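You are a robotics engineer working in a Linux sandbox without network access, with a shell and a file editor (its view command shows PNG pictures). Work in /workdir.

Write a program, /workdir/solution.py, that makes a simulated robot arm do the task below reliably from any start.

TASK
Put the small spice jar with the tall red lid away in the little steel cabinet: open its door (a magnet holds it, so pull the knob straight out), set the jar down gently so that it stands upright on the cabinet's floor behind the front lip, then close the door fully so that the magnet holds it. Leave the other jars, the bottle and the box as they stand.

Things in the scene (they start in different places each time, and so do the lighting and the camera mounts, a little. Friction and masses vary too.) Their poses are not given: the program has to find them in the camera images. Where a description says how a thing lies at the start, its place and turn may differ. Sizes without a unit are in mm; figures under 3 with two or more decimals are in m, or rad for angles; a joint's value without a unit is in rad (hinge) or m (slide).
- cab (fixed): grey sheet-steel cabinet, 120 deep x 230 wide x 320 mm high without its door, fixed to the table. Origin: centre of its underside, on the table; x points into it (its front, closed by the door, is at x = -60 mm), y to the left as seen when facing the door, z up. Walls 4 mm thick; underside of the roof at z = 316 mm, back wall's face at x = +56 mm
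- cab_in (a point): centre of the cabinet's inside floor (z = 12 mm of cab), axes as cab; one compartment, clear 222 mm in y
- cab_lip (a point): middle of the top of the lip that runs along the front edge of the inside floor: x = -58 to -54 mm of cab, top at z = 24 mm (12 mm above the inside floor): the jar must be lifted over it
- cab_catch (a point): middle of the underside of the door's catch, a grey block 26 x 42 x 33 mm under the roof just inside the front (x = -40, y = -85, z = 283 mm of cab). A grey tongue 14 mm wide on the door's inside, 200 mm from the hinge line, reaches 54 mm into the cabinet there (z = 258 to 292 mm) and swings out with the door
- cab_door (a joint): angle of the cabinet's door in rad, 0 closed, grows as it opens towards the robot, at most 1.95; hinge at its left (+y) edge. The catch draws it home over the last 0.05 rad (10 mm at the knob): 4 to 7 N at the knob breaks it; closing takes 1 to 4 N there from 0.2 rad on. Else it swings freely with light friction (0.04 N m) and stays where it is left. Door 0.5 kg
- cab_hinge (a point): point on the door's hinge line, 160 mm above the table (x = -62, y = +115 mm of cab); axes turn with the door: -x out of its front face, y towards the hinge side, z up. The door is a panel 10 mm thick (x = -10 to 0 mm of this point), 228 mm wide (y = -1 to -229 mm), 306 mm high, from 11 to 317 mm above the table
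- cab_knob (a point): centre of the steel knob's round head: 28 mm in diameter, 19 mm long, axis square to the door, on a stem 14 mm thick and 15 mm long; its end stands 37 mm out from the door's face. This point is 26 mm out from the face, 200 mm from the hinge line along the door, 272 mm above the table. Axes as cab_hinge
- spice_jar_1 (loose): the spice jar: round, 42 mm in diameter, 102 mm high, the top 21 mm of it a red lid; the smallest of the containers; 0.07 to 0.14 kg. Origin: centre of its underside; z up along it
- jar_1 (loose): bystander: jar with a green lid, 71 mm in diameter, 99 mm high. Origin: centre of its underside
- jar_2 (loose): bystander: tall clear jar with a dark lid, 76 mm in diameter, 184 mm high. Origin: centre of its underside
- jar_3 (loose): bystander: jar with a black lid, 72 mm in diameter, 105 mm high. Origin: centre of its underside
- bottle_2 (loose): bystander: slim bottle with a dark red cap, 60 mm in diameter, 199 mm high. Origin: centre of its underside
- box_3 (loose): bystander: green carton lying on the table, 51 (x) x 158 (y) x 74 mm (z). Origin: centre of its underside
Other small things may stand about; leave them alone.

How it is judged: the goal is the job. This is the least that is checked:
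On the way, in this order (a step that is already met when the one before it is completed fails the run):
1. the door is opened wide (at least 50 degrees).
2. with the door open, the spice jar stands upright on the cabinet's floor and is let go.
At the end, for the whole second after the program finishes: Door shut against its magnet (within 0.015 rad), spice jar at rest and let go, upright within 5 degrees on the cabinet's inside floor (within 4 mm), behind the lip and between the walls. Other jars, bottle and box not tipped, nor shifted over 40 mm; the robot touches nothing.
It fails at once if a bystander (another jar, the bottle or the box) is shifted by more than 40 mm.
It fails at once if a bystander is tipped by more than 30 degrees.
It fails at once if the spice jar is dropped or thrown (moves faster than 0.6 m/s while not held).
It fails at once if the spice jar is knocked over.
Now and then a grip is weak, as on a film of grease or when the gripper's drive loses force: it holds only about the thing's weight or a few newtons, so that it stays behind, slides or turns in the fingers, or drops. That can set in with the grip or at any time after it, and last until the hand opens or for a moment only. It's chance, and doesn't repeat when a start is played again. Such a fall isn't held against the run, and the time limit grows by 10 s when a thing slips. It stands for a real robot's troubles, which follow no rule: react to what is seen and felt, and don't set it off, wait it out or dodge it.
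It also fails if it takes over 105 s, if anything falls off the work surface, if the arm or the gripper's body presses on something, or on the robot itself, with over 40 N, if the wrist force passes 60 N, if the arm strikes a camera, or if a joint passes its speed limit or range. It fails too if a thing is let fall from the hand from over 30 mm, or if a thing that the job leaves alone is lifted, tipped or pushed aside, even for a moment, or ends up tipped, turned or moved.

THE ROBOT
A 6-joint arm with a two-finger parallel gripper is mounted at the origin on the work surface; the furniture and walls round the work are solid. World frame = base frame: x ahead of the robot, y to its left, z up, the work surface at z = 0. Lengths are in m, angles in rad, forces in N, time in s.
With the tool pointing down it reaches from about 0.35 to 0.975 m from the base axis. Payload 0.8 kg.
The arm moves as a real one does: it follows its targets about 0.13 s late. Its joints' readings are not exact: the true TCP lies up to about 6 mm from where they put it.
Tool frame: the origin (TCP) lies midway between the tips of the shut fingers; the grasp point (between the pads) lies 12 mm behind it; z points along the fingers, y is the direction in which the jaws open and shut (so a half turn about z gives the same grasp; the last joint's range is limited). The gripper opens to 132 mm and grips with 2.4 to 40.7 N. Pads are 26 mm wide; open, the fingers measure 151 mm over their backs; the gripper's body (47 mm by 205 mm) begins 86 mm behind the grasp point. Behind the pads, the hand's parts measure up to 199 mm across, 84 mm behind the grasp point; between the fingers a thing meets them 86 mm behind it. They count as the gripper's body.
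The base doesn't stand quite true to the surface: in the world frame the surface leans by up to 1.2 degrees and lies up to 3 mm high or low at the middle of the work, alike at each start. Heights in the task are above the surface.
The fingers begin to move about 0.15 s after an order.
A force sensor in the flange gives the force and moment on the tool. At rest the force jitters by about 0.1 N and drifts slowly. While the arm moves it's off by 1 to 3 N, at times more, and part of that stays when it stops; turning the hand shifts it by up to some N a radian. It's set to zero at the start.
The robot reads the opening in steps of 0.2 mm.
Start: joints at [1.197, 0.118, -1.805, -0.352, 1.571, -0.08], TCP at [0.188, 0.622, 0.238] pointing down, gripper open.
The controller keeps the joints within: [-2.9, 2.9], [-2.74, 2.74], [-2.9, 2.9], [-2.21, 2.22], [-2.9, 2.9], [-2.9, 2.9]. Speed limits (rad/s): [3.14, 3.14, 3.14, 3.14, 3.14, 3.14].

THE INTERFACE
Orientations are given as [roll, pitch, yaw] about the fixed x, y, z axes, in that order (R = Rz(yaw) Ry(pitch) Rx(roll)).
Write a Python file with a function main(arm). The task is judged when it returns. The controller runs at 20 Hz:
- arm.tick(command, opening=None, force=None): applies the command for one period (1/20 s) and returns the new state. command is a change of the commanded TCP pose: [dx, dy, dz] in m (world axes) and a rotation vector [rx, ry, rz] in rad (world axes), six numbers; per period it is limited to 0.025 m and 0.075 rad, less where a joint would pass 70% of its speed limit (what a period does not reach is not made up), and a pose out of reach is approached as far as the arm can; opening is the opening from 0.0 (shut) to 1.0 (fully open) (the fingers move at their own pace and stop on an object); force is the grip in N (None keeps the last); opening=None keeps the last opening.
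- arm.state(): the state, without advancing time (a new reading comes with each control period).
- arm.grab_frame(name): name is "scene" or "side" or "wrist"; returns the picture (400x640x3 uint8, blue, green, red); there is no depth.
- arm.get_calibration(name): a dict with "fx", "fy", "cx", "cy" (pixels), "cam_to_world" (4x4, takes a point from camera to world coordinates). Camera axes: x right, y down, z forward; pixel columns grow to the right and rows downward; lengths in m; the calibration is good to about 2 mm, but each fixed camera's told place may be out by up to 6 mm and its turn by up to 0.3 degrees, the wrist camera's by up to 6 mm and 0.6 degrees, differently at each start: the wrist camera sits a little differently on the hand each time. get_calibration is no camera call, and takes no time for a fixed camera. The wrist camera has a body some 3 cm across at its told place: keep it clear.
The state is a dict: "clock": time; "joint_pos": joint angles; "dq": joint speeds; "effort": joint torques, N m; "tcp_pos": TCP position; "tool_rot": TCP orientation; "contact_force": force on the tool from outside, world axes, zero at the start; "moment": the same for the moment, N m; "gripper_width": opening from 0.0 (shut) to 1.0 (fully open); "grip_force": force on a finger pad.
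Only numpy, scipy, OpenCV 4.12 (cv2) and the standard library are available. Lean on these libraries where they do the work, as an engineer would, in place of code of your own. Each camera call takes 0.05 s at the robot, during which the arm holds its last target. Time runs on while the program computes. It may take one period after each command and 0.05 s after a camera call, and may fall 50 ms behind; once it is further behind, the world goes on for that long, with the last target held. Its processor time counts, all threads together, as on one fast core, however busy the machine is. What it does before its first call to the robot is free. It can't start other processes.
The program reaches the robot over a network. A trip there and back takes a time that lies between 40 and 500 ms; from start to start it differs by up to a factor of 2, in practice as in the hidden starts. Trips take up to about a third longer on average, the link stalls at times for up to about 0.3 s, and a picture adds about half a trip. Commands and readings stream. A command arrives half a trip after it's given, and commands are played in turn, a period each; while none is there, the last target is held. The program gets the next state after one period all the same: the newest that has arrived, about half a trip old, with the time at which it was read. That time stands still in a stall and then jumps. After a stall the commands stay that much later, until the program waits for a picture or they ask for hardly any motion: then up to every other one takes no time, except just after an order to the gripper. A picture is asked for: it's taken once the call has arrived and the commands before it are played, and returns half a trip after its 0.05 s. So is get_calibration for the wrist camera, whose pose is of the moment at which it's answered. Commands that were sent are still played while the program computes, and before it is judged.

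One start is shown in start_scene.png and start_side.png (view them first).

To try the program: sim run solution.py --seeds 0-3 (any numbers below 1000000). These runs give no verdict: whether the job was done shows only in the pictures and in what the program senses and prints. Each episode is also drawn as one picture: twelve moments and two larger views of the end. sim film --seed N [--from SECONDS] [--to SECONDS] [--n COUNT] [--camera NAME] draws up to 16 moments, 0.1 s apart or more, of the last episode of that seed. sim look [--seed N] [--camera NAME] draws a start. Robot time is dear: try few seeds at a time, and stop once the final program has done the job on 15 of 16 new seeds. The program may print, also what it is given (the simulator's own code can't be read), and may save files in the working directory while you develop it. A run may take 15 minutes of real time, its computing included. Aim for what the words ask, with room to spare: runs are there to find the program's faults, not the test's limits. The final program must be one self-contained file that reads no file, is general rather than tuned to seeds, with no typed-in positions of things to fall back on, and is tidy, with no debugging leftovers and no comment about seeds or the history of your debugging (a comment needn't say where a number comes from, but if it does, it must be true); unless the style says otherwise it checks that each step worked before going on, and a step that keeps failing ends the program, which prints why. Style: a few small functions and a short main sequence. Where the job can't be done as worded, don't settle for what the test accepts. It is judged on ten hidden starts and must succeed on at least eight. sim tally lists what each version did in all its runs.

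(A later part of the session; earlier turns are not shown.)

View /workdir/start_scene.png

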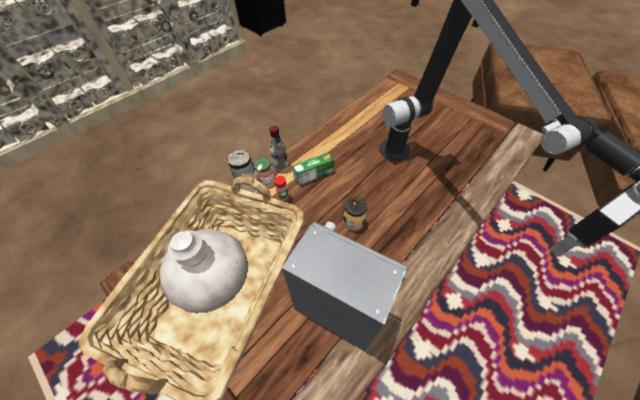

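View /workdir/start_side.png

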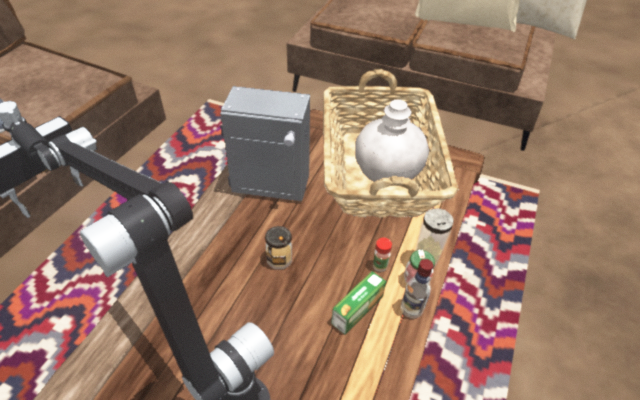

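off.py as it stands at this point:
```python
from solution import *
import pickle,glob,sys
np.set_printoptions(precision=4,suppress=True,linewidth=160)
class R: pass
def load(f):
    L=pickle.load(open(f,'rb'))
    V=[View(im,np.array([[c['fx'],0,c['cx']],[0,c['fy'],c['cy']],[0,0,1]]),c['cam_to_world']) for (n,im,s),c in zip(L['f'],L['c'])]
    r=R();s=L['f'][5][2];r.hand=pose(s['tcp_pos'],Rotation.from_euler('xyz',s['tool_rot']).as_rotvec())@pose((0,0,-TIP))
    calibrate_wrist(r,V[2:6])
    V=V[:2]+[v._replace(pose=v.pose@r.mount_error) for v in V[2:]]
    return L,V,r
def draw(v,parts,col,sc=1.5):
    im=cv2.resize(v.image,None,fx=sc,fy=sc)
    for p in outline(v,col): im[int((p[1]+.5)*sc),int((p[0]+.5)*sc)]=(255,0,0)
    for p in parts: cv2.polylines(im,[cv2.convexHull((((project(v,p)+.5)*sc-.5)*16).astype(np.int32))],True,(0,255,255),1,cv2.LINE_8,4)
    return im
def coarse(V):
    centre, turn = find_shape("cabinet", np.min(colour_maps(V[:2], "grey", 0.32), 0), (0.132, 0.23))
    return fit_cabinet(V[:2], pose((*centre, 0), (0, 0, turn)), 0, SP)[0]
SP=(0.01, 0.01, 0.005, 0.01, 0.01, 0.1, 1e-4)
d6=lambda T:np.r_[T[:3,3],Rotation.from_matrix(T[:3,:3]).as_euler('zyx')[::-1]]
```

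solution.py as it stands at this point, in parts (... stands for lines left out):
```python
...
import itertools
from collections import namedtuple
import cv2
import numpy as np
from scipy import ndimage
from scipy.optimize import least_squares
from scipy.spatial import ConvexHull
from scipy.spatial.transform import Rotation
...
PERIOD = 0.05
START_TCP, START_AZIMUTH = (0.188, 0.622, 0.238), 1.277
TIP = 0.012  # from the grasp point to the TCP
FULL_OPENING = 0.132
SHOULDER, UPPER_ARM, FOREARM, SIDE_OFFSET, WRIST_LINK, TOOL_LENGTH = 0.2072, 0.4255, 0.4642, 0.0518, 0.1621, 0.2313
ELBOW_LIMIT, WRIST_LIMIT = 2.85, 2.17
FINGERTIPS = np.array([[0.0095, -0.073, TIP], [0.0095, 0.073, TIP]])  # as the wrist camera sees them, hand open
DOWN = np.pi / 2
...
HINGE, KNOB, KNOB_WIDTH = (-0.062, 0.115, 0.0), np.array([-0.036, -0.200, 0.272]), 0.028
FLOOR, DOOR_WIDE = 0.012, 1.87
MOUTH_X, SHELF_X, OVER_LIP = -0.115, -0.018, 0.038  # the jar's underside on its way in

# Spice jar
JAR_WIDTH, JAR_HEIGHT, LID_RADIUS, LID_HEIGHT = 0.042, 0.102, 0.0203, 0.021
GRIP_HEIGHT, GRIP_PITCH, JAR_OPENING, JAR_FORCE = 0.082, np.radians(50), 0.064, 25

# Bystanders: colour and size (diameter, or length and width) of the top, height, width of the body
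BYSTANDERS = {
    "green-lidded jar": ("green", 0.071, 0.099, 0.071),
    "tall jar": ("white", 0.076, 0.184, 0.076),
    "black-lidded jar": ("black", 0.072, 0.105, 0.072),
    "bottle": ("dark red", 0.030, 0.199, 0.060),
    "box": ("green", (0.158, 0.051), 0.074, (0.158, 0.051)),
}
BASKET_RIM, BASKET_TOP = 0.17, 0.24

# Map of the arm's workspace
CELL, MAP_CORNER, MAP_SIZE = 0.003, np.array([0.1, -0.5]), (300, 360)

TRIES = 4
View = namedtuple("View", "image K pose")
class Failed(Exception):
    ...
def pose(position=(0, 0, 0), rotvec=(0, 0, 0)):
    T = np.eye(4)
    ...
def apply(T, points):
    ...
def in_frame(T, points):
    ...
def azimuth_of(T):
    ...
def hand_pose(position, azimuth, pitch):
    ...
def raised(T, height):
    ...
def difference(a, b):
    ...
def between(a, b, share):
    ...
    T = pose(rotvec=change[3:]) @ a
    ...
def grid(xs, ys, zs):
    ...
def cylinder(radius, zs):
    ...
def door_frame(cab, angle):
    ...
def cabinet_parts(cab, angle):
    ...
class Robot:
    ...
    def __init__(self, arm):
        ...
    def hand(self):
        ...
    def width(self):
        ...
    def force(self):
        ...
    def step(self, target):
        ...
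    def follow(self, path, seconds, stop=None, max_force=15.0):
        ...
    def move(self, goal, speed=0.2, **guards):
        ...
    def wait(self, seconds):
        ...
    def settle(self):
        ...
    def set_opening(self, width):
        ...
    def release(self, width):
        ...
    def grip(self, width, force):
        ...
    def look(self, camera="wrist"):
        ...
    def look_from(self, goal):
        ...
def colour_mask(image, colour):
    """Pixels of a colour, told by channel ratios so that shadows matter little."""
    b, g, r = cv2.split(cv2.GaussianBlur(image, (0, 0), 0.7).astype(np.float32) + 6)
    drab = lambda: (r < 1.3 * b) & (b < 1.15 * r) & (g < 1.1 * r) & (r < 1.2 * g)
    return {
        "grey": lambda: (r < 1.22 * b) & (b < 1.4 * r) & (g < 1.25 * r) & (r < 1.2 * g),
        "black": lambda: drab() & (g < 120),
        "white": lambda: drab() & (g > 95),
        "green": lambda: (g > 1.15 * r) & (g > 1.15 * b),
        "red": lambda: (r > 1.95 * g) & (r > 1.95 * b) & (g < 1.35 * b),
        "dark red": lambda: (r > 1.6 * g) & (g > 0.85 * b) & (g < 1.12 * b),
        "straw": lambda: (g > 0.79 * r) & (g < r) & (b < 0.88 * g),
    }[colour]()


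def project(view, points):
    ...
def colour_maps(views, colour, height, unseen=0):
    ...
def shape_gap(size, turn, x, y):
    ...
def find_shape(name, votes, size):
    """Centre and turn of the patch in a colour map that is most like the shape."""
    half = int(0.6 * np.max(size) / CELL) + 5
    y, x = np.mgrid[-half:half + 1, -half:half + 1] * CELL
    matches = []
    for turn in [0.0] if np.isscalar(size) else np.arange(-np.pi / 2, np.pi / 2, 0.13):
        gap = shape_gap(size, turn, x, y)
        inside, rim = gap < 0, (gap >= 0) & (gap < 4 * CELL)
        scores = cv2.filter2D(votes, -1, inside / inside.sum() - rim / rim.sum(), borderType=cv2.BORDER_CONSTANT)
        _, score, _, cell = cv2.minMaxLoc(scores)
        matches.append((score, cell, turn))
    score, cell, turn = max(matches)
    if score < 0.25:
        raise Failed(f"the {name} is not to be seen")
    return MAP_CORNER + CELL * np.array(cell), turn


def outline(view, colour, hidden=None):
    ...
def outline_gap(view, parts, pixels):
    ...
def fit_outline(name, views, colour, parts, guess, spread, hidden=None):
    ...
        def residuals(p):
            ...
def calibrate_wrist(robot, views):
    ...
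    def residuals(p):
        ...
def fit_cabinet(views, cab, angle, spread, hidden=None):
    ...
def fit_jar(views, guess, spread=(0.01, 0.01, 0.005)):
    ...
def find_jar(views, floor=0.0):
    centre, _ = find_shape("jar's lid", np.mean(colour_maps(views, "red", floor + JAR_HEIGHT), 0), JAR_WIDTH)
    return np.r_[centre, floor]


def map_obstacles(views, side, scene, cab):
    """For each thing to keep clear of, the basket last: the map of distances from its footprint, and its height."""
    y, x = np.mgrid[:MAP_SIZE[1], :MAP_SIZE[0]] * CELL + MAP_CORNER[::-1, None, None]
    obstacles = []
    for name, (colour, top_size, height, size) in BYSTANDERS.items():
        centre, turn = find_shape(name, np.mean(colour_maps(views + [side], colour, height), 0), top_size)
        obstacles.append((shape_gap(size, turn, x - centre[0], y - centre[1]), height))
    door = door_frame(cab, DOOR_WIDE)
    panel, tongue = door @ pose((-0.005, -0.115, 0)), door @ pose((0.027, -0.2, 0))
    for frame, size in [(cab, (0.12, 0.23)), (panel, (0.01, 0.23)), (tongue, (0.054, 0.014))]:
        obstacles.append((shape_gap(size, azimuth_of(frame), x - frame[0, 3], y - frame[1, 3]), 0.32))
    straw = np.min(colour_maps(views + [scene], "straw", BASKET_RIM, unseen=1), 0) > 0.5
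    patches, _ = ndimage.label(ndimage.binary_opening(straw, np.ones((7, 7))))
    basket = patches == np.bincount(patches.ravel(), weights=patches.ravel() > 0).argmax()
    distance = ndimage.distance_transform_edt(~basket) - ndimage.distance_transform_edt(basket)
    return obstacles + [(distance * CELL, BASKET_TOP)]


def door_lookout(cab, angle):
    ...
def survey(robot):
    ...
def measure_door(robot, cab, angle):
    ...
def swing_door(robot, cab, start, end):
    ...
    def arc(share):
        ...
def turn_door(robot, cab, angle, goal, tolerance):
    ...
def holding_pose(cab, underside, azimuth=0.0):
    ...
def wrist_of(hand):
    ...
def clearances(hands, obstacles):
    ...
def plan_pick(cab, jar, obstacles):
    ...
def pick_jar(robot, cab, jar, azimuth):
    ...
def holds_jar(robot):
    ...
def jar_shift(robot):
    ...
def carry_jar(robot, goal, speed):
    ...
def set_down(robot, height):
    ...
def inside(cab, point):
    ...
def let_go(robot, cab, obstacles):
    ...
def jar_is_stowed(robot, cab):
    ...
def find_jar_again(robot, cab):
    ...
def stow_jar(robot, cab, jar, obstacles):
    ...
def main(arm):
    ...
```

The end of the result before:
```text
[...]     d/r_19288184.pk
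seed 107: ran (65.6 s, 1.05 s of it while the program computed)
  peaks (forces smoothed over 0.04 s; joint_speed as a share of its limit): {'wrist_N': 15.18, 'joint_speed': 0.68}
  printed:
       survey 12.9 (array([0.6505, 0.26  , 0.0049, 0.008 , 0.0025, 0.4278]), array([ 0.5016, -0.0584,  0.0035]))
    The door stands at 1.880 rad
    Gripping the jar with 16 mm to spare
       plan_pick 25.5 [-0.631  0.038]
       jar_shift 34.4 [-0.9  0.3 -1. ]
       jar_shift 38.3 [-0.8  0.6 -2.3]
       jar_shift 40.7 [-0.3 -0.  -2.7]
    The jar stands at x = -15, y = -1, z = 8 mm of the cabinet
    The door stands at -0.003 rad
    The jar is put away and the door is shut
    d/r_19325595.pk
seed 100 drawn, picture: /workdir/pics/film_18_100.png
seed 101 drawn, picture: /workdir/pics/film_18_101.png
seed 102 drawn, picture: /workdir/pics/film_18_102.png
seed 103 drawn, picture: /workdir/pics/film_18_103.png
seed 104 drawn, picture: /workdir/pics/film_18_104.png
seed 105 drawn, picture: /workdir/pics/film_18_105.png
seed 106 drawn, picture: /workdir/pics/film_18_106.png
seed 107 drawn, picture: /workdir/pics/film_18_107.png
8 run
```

```bash
cd /workdir; cat > a10.py <<'E'
from off import *
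import solution as S
def top2(votes,size):
    half = int(0.6 * np.max(size) / CELL) + 5
    y, x = np.mgrid[-half:half + 1, -half:half + 1] * CELL
    sc=[]
    for turn in [0.0] if np.isscalar(size) else np.arange(-np.pi / 2, np.pi / 2, 0.13):
        gap = shape_gap(size, turn, x, y);inside, rim = gap < 0, (gap >= 0) & (gap < 4 * CELL)
        sc.append(cv2.filter2D(votes, -1, inside / inside.sum() - rim / rim.sum(), borderType=cv2.BORDER_CONSTANT))
    sc=np.max(sc,0);_,a,_,c=cv2.minMaxLoc(sc);cv2.circle(sc,c,int(max(.04,np.max(size)*.5)/CELL),0,-1);_,b,_,c2=cv2.minMaxLoc(sc)
    return '%.2f/%.2f'%(a,b)
for f in sorted(glob.glob('d/r_*')):
    L,V,r=load(f);o=[f[4:-3],'cab',top2(np.min(colour_maps(V[:2],'grey',.32),0),(.132,.23)),'jar',top2(np.mean(colour_maps(V[:2],'red',.102),0),.042),top2(np.mean(colour_maps(V[3:5]+V[1:2],'red',.102),0),.042)]
    for n,(c,ts,h,s) in BYSTANDERS.items(): o+=[n[:5],top2(np.mean(colour_maps(V[3:5]+V[1:2],c,h),0),ts)]
    print(*o,d6(r.mount_error)[:3]*1000)
L,V,r=load('d/r_19288184.pk')
o=[]
for v in V[:2]:
    im=v.image.copy();im[colour_mask(im,'red')]=(255,255,0);o.append(np.vstack([v.image,im]))
cv2.imwrite('d/v.png',cv2.resize(np.hstack(o),None,fx=1.5,fy=1.5))
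for f in sorted(glob.glob('d/r_*')):
  L,V,r=load(f);o=[]
  if len(V)<9: continue
  j=find_jar(V[3:5])+(0,0,.1)
  for v in V[:2]:
    u=project(v,[j])[0].round().astype(int);b,g,rr=cv2.GaussianBlur(v.image,(0,0),.7)[u[1],u[0]]+6.;o+=[np.round([rr/g,g/b,rr],2)]
  m=colour_mask(V[1].image,'red');m[:,:480]=0;p=cv2.GaussianBlur(V[1].image,(0,0),.7)[m]+6.
  print(*o,'carpet',np.percentile(p[:,2]/p[:,1],[50,95]),np.percentile(p[:,1]/p[:,0],[5,50,95]))
E
python3 a10.py
```

View /workdir/d/v.png

```text
18769001 cab 0.61/0.23 jar 0.49/0.34 0.84/0.23 green 0.67/0.32 tall  0.64/0.34 black 0.78/0.32 bottl 0.47/0.25 box 0.62/0.22 [-2.146  -1.2002 -4.1523]
18902278 cab 0.87/0.31 jar 0.65/0.36 0.80/0.23 green 0.51/0.38 tall  0.85/0.23 black 0.75/0.45 bottl 0.83/0.22 box 0.68/0.28 [5.1969 2.2058 2.9112]
18907521 cab 0.61/0.23 jar 0.49/0.34 0.84/0.22 green 0.67/0.32 tall  0.66/0.34 black 0.78/0.31 bottl 0.48/0.25 box 0.63/0.22 [-2.1592 -1.1987 -4.2194]
18908831 cab 0.77/0.26 jar 0.65/0.40 0.74/0.25 green 0.62/0.29 tall  0.73/0.29 black 0.72/0.32 bottl 0.55/0.24 box 0.60/0.21 [-0.0794  2.0035  1.1634]
18912036 cab 0.90/0.30 jar 0.56/0.46 0.76/0.23 green 0.51/0.35 tall  0.75/0.25 black 0.61/0.38 bottl 0.67/0.25 box 0.52/0.21 [ 1.2585 -2.2776 -1.2533]
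19220306 cab 0.90/0.32 jar 0.66/0.38 0.77/0.30 green 0.55/0.35 tall  0.82/0.21 black 0.68/0.44 bottl 0.65/0.29 box 0.59/0.23 [-0.5727 -0.2732 -0.2009]
19220679 cab 0.84/0.31 jar 0.65/0.46 0.77/0.25 green 0.56/0.33 tall  0.80/0.26 black 0.57/0.40 bottl 0.61/0.23 box 0.52/0.24 [ 0.3466 -0.7697 -0.9497]
19222240 cab 0.84/0.30 jar 0.58/0.40 0.71/0.25 green 0.64/0.34 tall  0.74/0.33 black 0.62/0.34 bottl 0.40/0.25 box 0.52/0.27 [ 0.6061  5.9844 -5.5172]
19233587 cab 0.73/0.23 jar 0.59/0.41 0.78/0.24 green 0.59/0.32 tall  0.71/0.20 black 0.62/0.39 bottl 0.68/0.25 box 0.62/0.24 [-2.3835  0.2183 -1.8204]
19288184 cab 0.86/0.32 jar 0.47/0.39 0.29/0.26 green 0.44/0.42 tall  0.28/0.20 black 0.44/0.30 bottl 0.73/0.35 box 0.52/0.22 [-0.1924  2.4648  1.064 ]
19309916 cab 0.87/0.30 jar 0.63/0.40 0.73/0.23 green 0.41/0.37 tall  0.77/0.28 black 0.73/0.40 bottl 0.76/0.26 box 0.58/0.27 [ 1.1368 -0.202  -0.0334]
19321838 cab 0.82/0.28 jar 0.72/0.42 0.70/0.32 green 0.64/0.37 tall  0.62/0.19 black 0.62/0.36 bottl 0.54/0.24 box 0.51/0.27 [-4.6869  3.3391 -0.2877]
19325595 cab 0.89/0.29 jar 0.60/0.36 0.82/0.24 green 0.56/0.32 tall  0.83/0.18 black 0.77/0.37 bottl 0.46/0.24 box 0.58/0.21 [-1.1207  3.283  -3.5031]
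[  1.15   0.99 138.  ] [  2.66   1.16 157.  ] carpet [2.4533 2.7818] [0.7365 0.8837 1.2429]
[  3.69   1.12 247.  ] [  3.49   1.14 251.  ] carpet [2.4603 3.0789] [0.6964 0.8676 1.3288]
[  1.07   0.98 145.  ] [  2.69   1.16 156.  ] carpet [2.4533 2.7818] [0.7365 0.8837 1.2429]
[  3.49   1.13 241.  ] [  3.41   1.13 239.  ] carpet [2.5143 2.8333] [0.7121 0.8667 1.2419]
[  3.3    1.15 234.  ] [  3.46   1.09 249.  ] carpet [2.5517 3.0435] [0.7015 0.8608 1.2907]
[  3.72   1.14 242.  ] [  3.41   1.1  252.  ] carpet [2.527  3.1111] [0.697  0.8667 1.3   ]
[  4.04   1.12 226.  ] [  3.07   1.12 258.  ] carpet [2.589  3.0408] [0.6901 0.8488 1.2769]
[  3.86   1.14 220.  ] [  2.83   1.14 249.  ] carpet [2.3625 2.4754] [0.8    0.8989 0.9375]
[  2.56   1.25 218.  ] [  2.8    1.15 255.  ] carpet [2.5693 3.1087] [0.6923 0.8571 1.2787]
[ 1.04  0.94 79.  ] [  1.2    1.42 239.  ] carpet [2.5    3.0238] [0.7119 0.8701 1.3247]
[  3.87   1.12 213.  ] [  3.18   1.1  248.  ] carpet [2.56   2.9216] [0.7042 0.8605 1.2615]
[  3.25   1.16 218.  ] [  3.18   1.1  254.  ] carpet [2.5625 3.1111] [0.6912 0.8608 1.2951]
[  3.69   1.12 247.  ] [  3.01   1.15 256.  ] carpet [2.5538 3.0909] [0.6818 0.85   1.2875]
```

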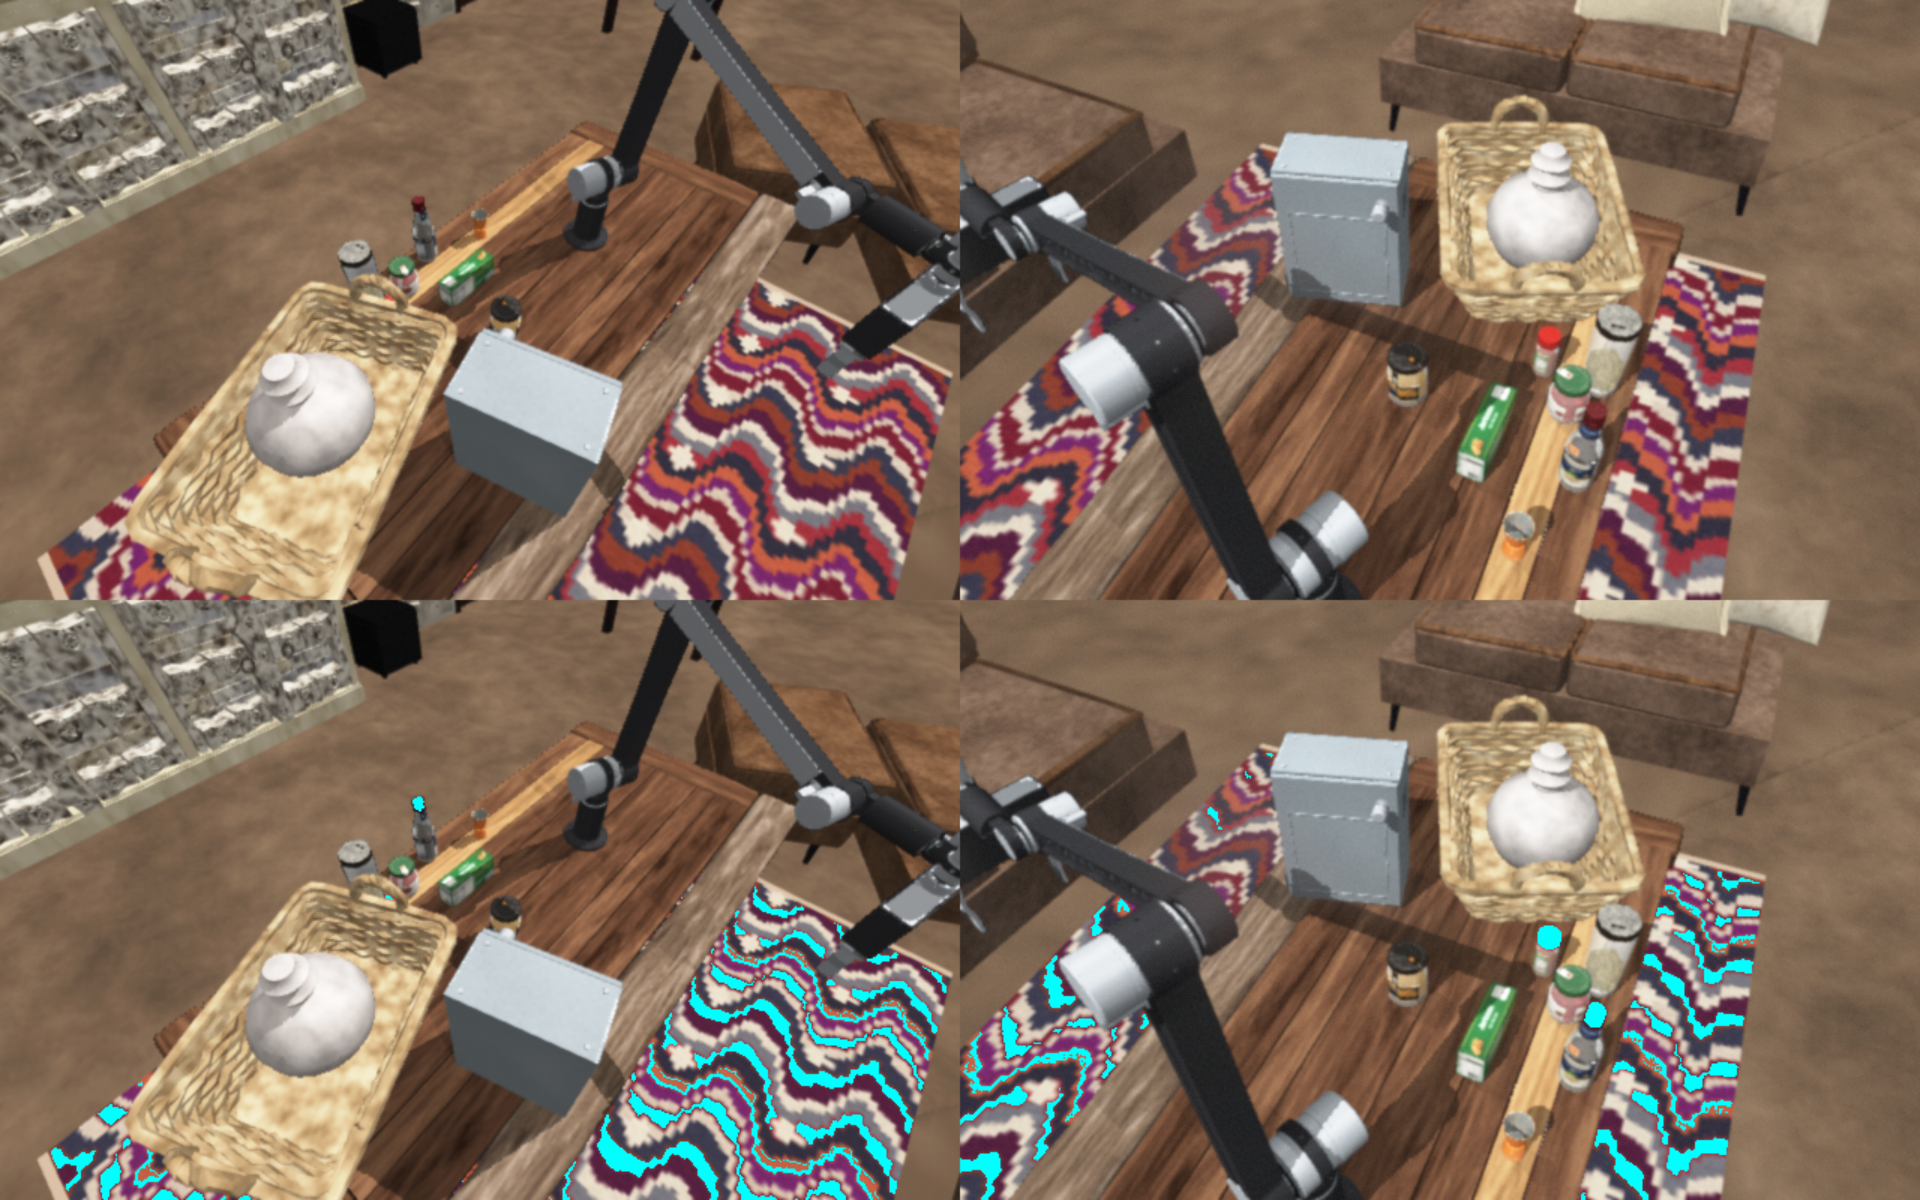

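```bash
cd /workdir; python3 - <<'E'
s=open('solution.py').read()
def rep(a,b):
    global s
    assert a in s,a
    s=s.replace(a,b)
rep('''        "dark red":''','''        "bright red": lambda: (r > 2.2 * g) & (r > g + 65) & (g > b) & (g < 1.27 * b),
        "dark red":''')
rep('colour_maps(views, "red", floor','colour_maps(views, "bright red", floor')
rep('''    "box": ("green", (0.158, 0.051), 0.074, (0.158, 0.051)),
''','')
rep('''BYSTANDERS = {
''','''BYSTANDERS = {
    "box": ("green", (0.158, 0.051), 0.074, (0.158, 0.051)),
''')
rep('''    obstacles = []
''','''    obstacles, vacant = [], np.ones(x.shape, bool)
''')
rep('''np.mean(colour_maps(views + [side], colour, height), 0), top_size)
        obstacles.append((shape_gap(size, turn, x - centre[0], y - centre[1]), height))
''','''np.mean(colour_maps(views + [side], colour, height), 0) * vacant, top_size)
        distance = shape_gap(size, turn, x - centre[0], y - centre[1])
        obstacles.append((distance, height))
        vacant &= distance > 0
''')
open('solution.py','w').write(s)
E
cat > a11.py <<'E'
exec(open('a10.py').read().split("for f in sorted")[0])
import solution
o=[];orig=S.find_shape
def fs(n,v,s): o.append(n[:5]+' '+top2(v,s));return orig(n,v,s)
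S.find_shape=fs
ims=[]
for f in sorted(glob.glob('d/r_*')):
    if '19288184' in f: L,V,r=load(f);o.clear();S.find_jar(V[:2]);print(o);continue
    L,V,r=load(f);o.clear();S.find_jar(V[:2]);j=S.find_jar(V[3:5]+V[1:2]);cab=coarse(V);ob=S.map_obstacles(V[3:5],V[1],V[0],cab)
    print(f[4:-3],*o,'|',*[top2(np.mean(colour_maps(V[3:5]+V[1:2],'dark red',h),0),s) for h,s in [(.19,.03),(.19,.034),(.18,.034)]])
    m=(np.min([q[0] for q in ob],0)<=0).astype(np.uint8)*255
    cv2.circle(m,tuple(((j[:2]-MAP_CORNER)/CELL).astype(int)),7,128,-1);ims.append(m.T[::-1,::-1][60:])
cv2.imwrite('d/v.png',np.vstack([np.hstack(ims[i:i+4]) for i in (0,4,8)]))
for i in range(5,29):
    v=V[1]._replace(image=cv2.imread(f'pics/look_{i}.png'));print(top2(colour_maps([v],'bright red',.102)[0],.042),end=' ')
E
python3 a11.py
```

View /workdir/d/v.png

```text
18769001 jar's 0.55/0.01 jar's 0.88/0.00 box 0.62/0.22 green 0.67/0.14 tall  0.64/0.34 black 0.78/0.32 bottl 0.47/0.25 | 0.44/0.24 0.44/0.24 0.34/0.24
18902278 jar's 0.66/0.09 jar's 0.80/0.01 box 0.68/0.28 green 0.51/0.11 tall  0.85/0.23 black 0.75/0.45 bottl 0.83/0.22 | 0.78/0.22 0.76/0.18 0.62/0.20
18907521 jar's 0.55/0.01 jar's 0.88/0.00 box 0.63/0.22 green 0.67/0.13 tall  0.66/0.34 black 0.78/0.31 bottl 0.48/0.25 | 0.42/0.24 0.43/0.26 0.34/0.25
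18908831 jar's 0.73/0.00 jar's 0.75/0.00 box 0.60/0.21 green 0.62/0.13 tall  0.75/0.29 black 0.72/0.32 bottl 0.55/0.24 | 0.52/0.24 0.57/0.24 0.48/0.24
18912036 jar's 0.52/0.03 jar's 0.77/0.00 box 0.52/0.21 green 0.51/0.13 tall  0.78/0.25 black 0.61/0.36 bottl 0.67/0.25 | 0.64/0.23 0.69/0.26 0.59/0.30
19220306 jar's 0.67/0.04 jar's 0.80/0.01 box 0.59/0.23 green 0.55/0.10 tall  0.82/0.21 black 0.68/0.45 bottl 0.65/0.29 | 0.60/0.34 0.67/0.29 0.58/0.27
19220679 jar's 0.69/0.02 jar's 0.77/0.01 box 0.52/0.24 green 0.56/0.10 tall  0.80/0.26 black 0.57/0.40 bottl 0.61/0.23 | 0.60/0.27 0.63/0.23 0.51/0.24
19222240 jar's 0.60/0.01 jar's 0.71/0.00 box 0.52/0.27 green 0.64/0.08 tall  0.74/0.33 black 0.62/0.34 bottl 0.40/0.25 | 0.41/0.25 0.42/0.23 0.40/0.25
19233587 jar's 0.59/0.04 jar's 0.78/0.01 box 0.62/0.24 green 0.59/0.09 tall  0.71/0.20 black 0.62/0.39 bottl 0.68/0.25 | 0.67/0.26 0.69/0.23 0.58/0.23
["jar's 0.37/0.03"]
19309916 jar's 0.64/0.00 jar's 0.52/0.02 box 0.58/0.27 green 0.41/0.09 tall  0.77/0.28 black 0.73/0.38 bottl 0.76/0.24 | 0.79/0.26 0.80/0.26 0.68/0.25
19321838 jar's 0.80/0.12 jar's 0.72/0.01 box 0.51/0.27 green 0.64/0.09 tall  0.62/0.19 black 0.62/0.36 bottl 0.54/0.24 | 0.60/0.23 0.65/0.23 0.64/0.23
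19325595 jar's 0.60/0.03 jar's 0.82/0.01 box 0.58/0.21 green 0.56/0.12 tall  0.83/0.17 black 0.77/0.38 bottl 0.46/0.24 | 0.46/0.22 0.51/0.21 0.44/0.20
0.82/0.00 0.83/0.00 0.76/0.02 0.73/0.00 0.68/0.03 0.78/0.06 0.74/0.05 0.72/0.22 0.75/0.02 0.71/0.03 0.77/0.00 0.73/0.01 0.81/0.02 0.66/0.16 0.77/0.03 0.71/0.14 0.77/0.02 0.70/0.03 0.73/0.03 0.77/0.00 0.73/0.00 0.76/0.04 0.75/0.13 0.77/0.01
```

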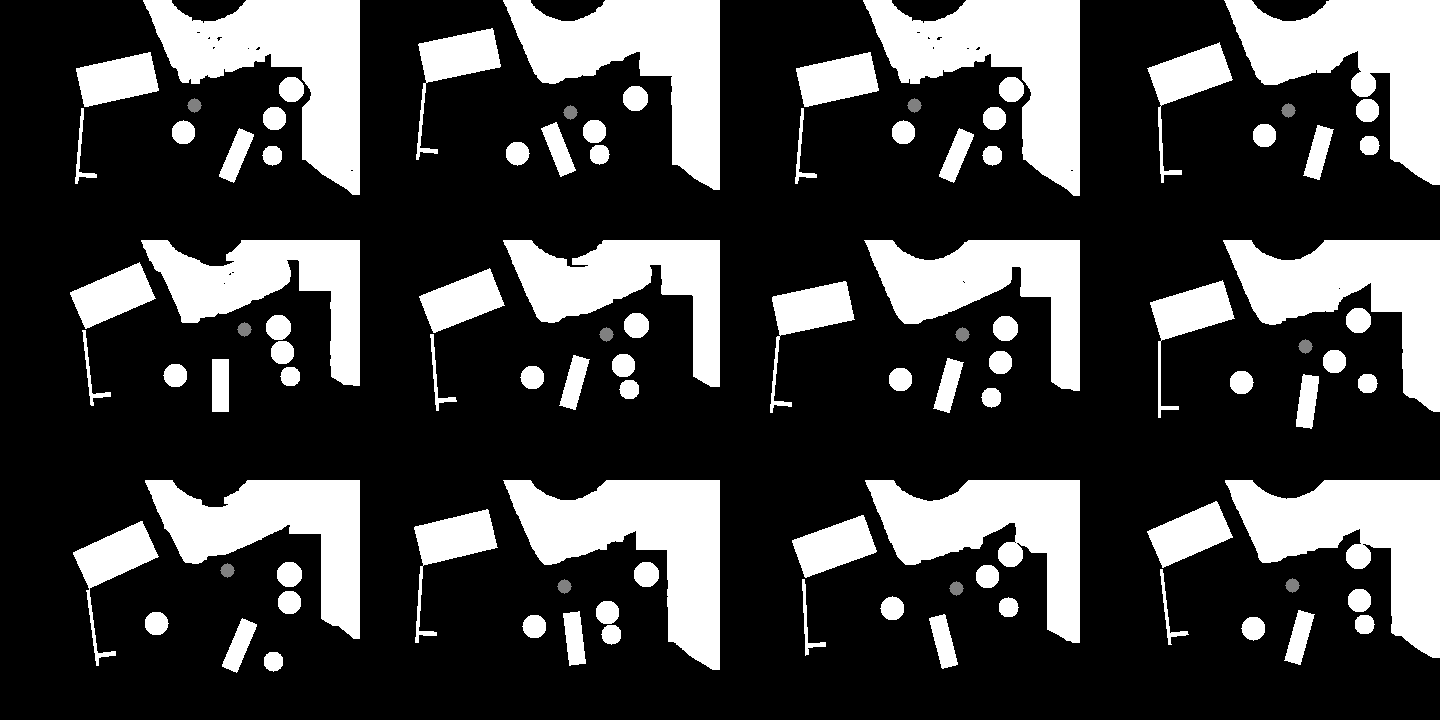

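```bash
cd /workdir; sed -i 's/(r > g + 65)/(r > g + 50)/; s/("dark red", 0.030/("dark red", 0.034/; s/score < 0.25/score < 0.2/' solution.py; python3 a11.py | cut -c1-200 | cut -d' ' -f1-5,16- | tail -15
cat > inj.py <<'E'
import sys
m=sys.argv[1]
w=open('wrap.txt').read().replace("            r=arm.tick(c,**k)","""            I['n']+=1
            if 'force' in k:
                I['g']+=1;I['n']=0
            g_,n_=I['g'],I['n'];M=%r
            if M=='knob' and g_==1 and n_==0: k['force']=2.4
            if M=='knob' and g_==4 and n_==60: k['opening']=0.4
            if M=='knob' and g_==4 and n_==64: k['opening']=0.0
            if M=='weak' and g_==2 and n_==70: k['force']=2.4
            if M=='stay' and g_==2 and n_==14: k['opening']=0.36
            if M=='stay' and g_==2 and n_==26: k['opening']=0.0
            if M=='drop' and g_==2 and n_==75: k['opening']=0.34
            if M=='drop' and g_==2 and n_==79: k['opening']=0.0
            r=arm.tick(c,**k)"""%m).replace("    class P","    I={'g':0,'n':0}\n    class P")
open('inj_%s.py'%m,'w').write(open('solution.py').read()+w)
E
i=0; for m in knob weak stay drop; do python3 inj.py $m; done; sim run inj_knob.py --seeds 106; sim run inj_weak.py --seeds 108; sim run inj_stay.py --seeds 109; sim run inj_drop.py --seeds 110
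```

```text
18769001 jar's 0.54/0.07 jar's 0.87/0.00 0.50/0.27 | 0.44/0.24 0.44/0.24 0.34/0.24
18902278 jar's 0.64/0.10 jar's 0.80/0.01 0.75/0.17 | 0.78/0.22 0.76/0.18 0.62/0.20
18907521 jar's 0.54/0.07 jar's 0.88/0.00 0.50/0.27 | 0.42/0.24 0.43/0.26 0.34/0.25
18908831 jar's 0.71/0.00 jar's 0.75/0.00 0.56/0.23 | 0.52/0.24 0.57/0.24 0.48/0.24
18912036 jar's 0.52/0.03 jar's 0.76/0.00 0.63/0.26 | 0.64/0.23 0.69/0.26 0.59/0.30
19220306 jar's 0.63/0.04 jar's 0.78/0.01 0.69/0.26 | 0.60/0.34 0.67/0.29 0.58/0.27
19220679 jar's 0.67/0.04 jar's 0.77/0.01 0.56/0.21 | 0.60/0.27 0.63/0.23 0.51/0.24
19222240 jar's 0.60/0.01 jar's 0.70/0.00 0.39/0.26 | 0.41/0.25 0.42/0.23 0.40/0.25
19233587 jar's 0.59/0.06 jar's 0.78/0.01 0.64/0.19 | 0.67/0.26 0.69/0.23 0.58/0.23
["jar's 0.37/0.03"]
19309916 jar's 0.63/0.01 jar's 0.52/0.02 0.68/0.24 | 0.79/0.26 0.80/0.26 0.68/0.25
19321838 jar's 0.77/0.16 jar's 0.71/0.01 0.56/0.24 | 0.60/0.23 0.65/0.23 0.64/0.23
19325595 jar's 0.60/0.03 jar's 0.81/0.01 0.46/0.21 | 0.46/0.22 0.51/0.21 0.44/0.20
0.82/0.00 0.83/0.00 0.76/0.02 0.73/0.00 0.68/0.03 0.71/0.14 0.77/0.02 0.69/0.03 0.73/0.03 0.77/0.00 
seed 106: ran (89.84 s, 1.15 s of it while the program computed)
  peaks (forces smoothed over 0.04 s; joint_speed as a share of its limit): {'wrist_N': 19.76, 'joint_speed': 0.98}
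  printed:
       survey 14.8 (array([0.6407, 0.2777, 0.0036, 0.0149, 0.0088, 0.2802]), array([ 0.5746, -0.1668, -0.0007]))
    The door stands at -0.002 rad
    The door stands at 1.888 rad
    Gripping the jar with -8 mm to spare
       plan_pick 36.9 [-0.3883  0.038 ]
       jar_shift 47.0 [-1.3 -0.  -1.1]
       jar_shift 52.2 [-1.4  0.3 -0.2]
       jar_shift 54.7 [ 0.3 -0.5 -3.1]
    The jar stands at x = -16, y = -1, z = 8 mm of the cabinet
    The door stands at 0.181 rad
    The door stands at 0.001 rad
    The jar is put away and the door is shut
    d/r_19643483.pk
seed 106 drawn, picture: /workdir/pics/film_19_106.png
1 run
seed 108: ran (82.71 s, 1.12 s of it while the program computed)
  peaks (forces smoothed over 0.04 s; joint_speed as a share of its limit): {'wrist_N': 14.74, 'joint_speed': 0.66}
  printed:
       survey 12.0 (array([ 0.6678,  0.2713,  0.0037,  0.01  , -0.0004,  0.3063]), array([ 0.4902, -0.0382,  0.0025]))
    The door stands at 1.879 rad
    Gripping the jar with 15 mm to spare
       plan_pick 24.9 [-0.4713  0.038 ]
       jar_shift 33.5 [-1.1 -0.8 -1. ]
    With the jar: the jar slips in the grip
       jar_shift 37.4 [-0.4 -1.3 -0.7]
    Gripping the jar with 15 mm to spare
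       plan_pick 46.2 [-0.246  0.038]
       jar_shift 53.4 [-0.5 -1.  -1.6]
       jar_shift 55.9 [ 0.4 -2.3 -1.6]
       jar_shift 58.2 [ 1.1 -1.7 -4.5]
    The jar stands at x = -14, y = -2, z = 4 mm of the cabinet
    The door stands at 0.000 rad
    The jar is put away and the door is shut
    d/r_19754138.pk
seed 108 drawn, picture: /workdir/pics/film_20_108.png
1 run
seed 109: ran (94.17 s, 1.43 s of it while the program computed)
  peaks (forces smoothed over 0.04 s; joint_speed as a share of its limit): {'wrist_N': 51.06, 'joint_speed': 0.66}
  printed:
       survey 13.5 (array([0.607 , 0.2705, 0.0047, 0.0104, 0.0062, 0.3012]), array([ 0.5363, -0.0108,  0.0042]))
    The door stands at 1.886 rad
    Gripping the jar with 12 mm to spare
       plan_pick 26.2 [-0.5832  0.038 ]
    With the jar: the hand ran into something
    Gripping the jar with 15 mm to spare
       plan_pick 36.5 [-0.4941  0.038 ]
    With the jar: the jar slips in the grip
       jar_shift 45.5 [ -2.4   2.3 -10. ]
    Gripping the jar with 15 mm to spare
       plan_pick 54.3 [-0.4937  0.038 ]
       jar_shift 62.6 [-1.1  2.3 -1.2]
       jar_shift 66.2 [-2.   2.2 -1.6]
       jar_shift 68.8 [-1.3  1.2 -2.6]
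    The jar stands at x = -16, y = -1, z = 7 mm of the cabinet
    The door stands at -0.002 rad
    The jar is put away and the door is shut
    d/r_19878863.pk
seed 109 drawn, picture: /workdir/pics/film_21_109.png
1 run
seed 110: ran (79.51 s, 1.18 s of it while the program computed)
  peaks (forces smoothed over 0.04 s; joint_speed as a share of its limit): {'wrist_N': 11.81, 'joint_speed': 0.62}
  printed:
       survey 12.3 (array([ 0.629 ,  0.2506,  0.0041,  0.008 , -0.0046,  0.3552]), array([ 0.4771, -0.0813,  0.004 ]))
    The door stands at 1.876 rad
    Gripping the jar with 15 mm to spare
       plan_pick 24.7 [-0.7857  0.038 ]
       jar_shift 33.5 [-0.3  1.5 -1.2]
    With the jar: the jar slips in the grip
    Gripping the jar with 17 mm to spare
       plan_pick 43.0 [-0.13   0.038]
       jar_shift 50.5 [-0.6  0.9 -1.2]
       jar_shift 52.8 [-0.4  0.4 -1.9]
       jar_shift 55.1 [-0.1  1.  -2.5]
    The jar stands at x = -16, y = -1, z = 9 mm of the cabinet
    The door stands at -0.001 rad
    The jar is put away and the door is shut
    d/r_19988894.pk
seed 110 drawn, picture: /workdir/pics/film_22_110.png
1 run
```

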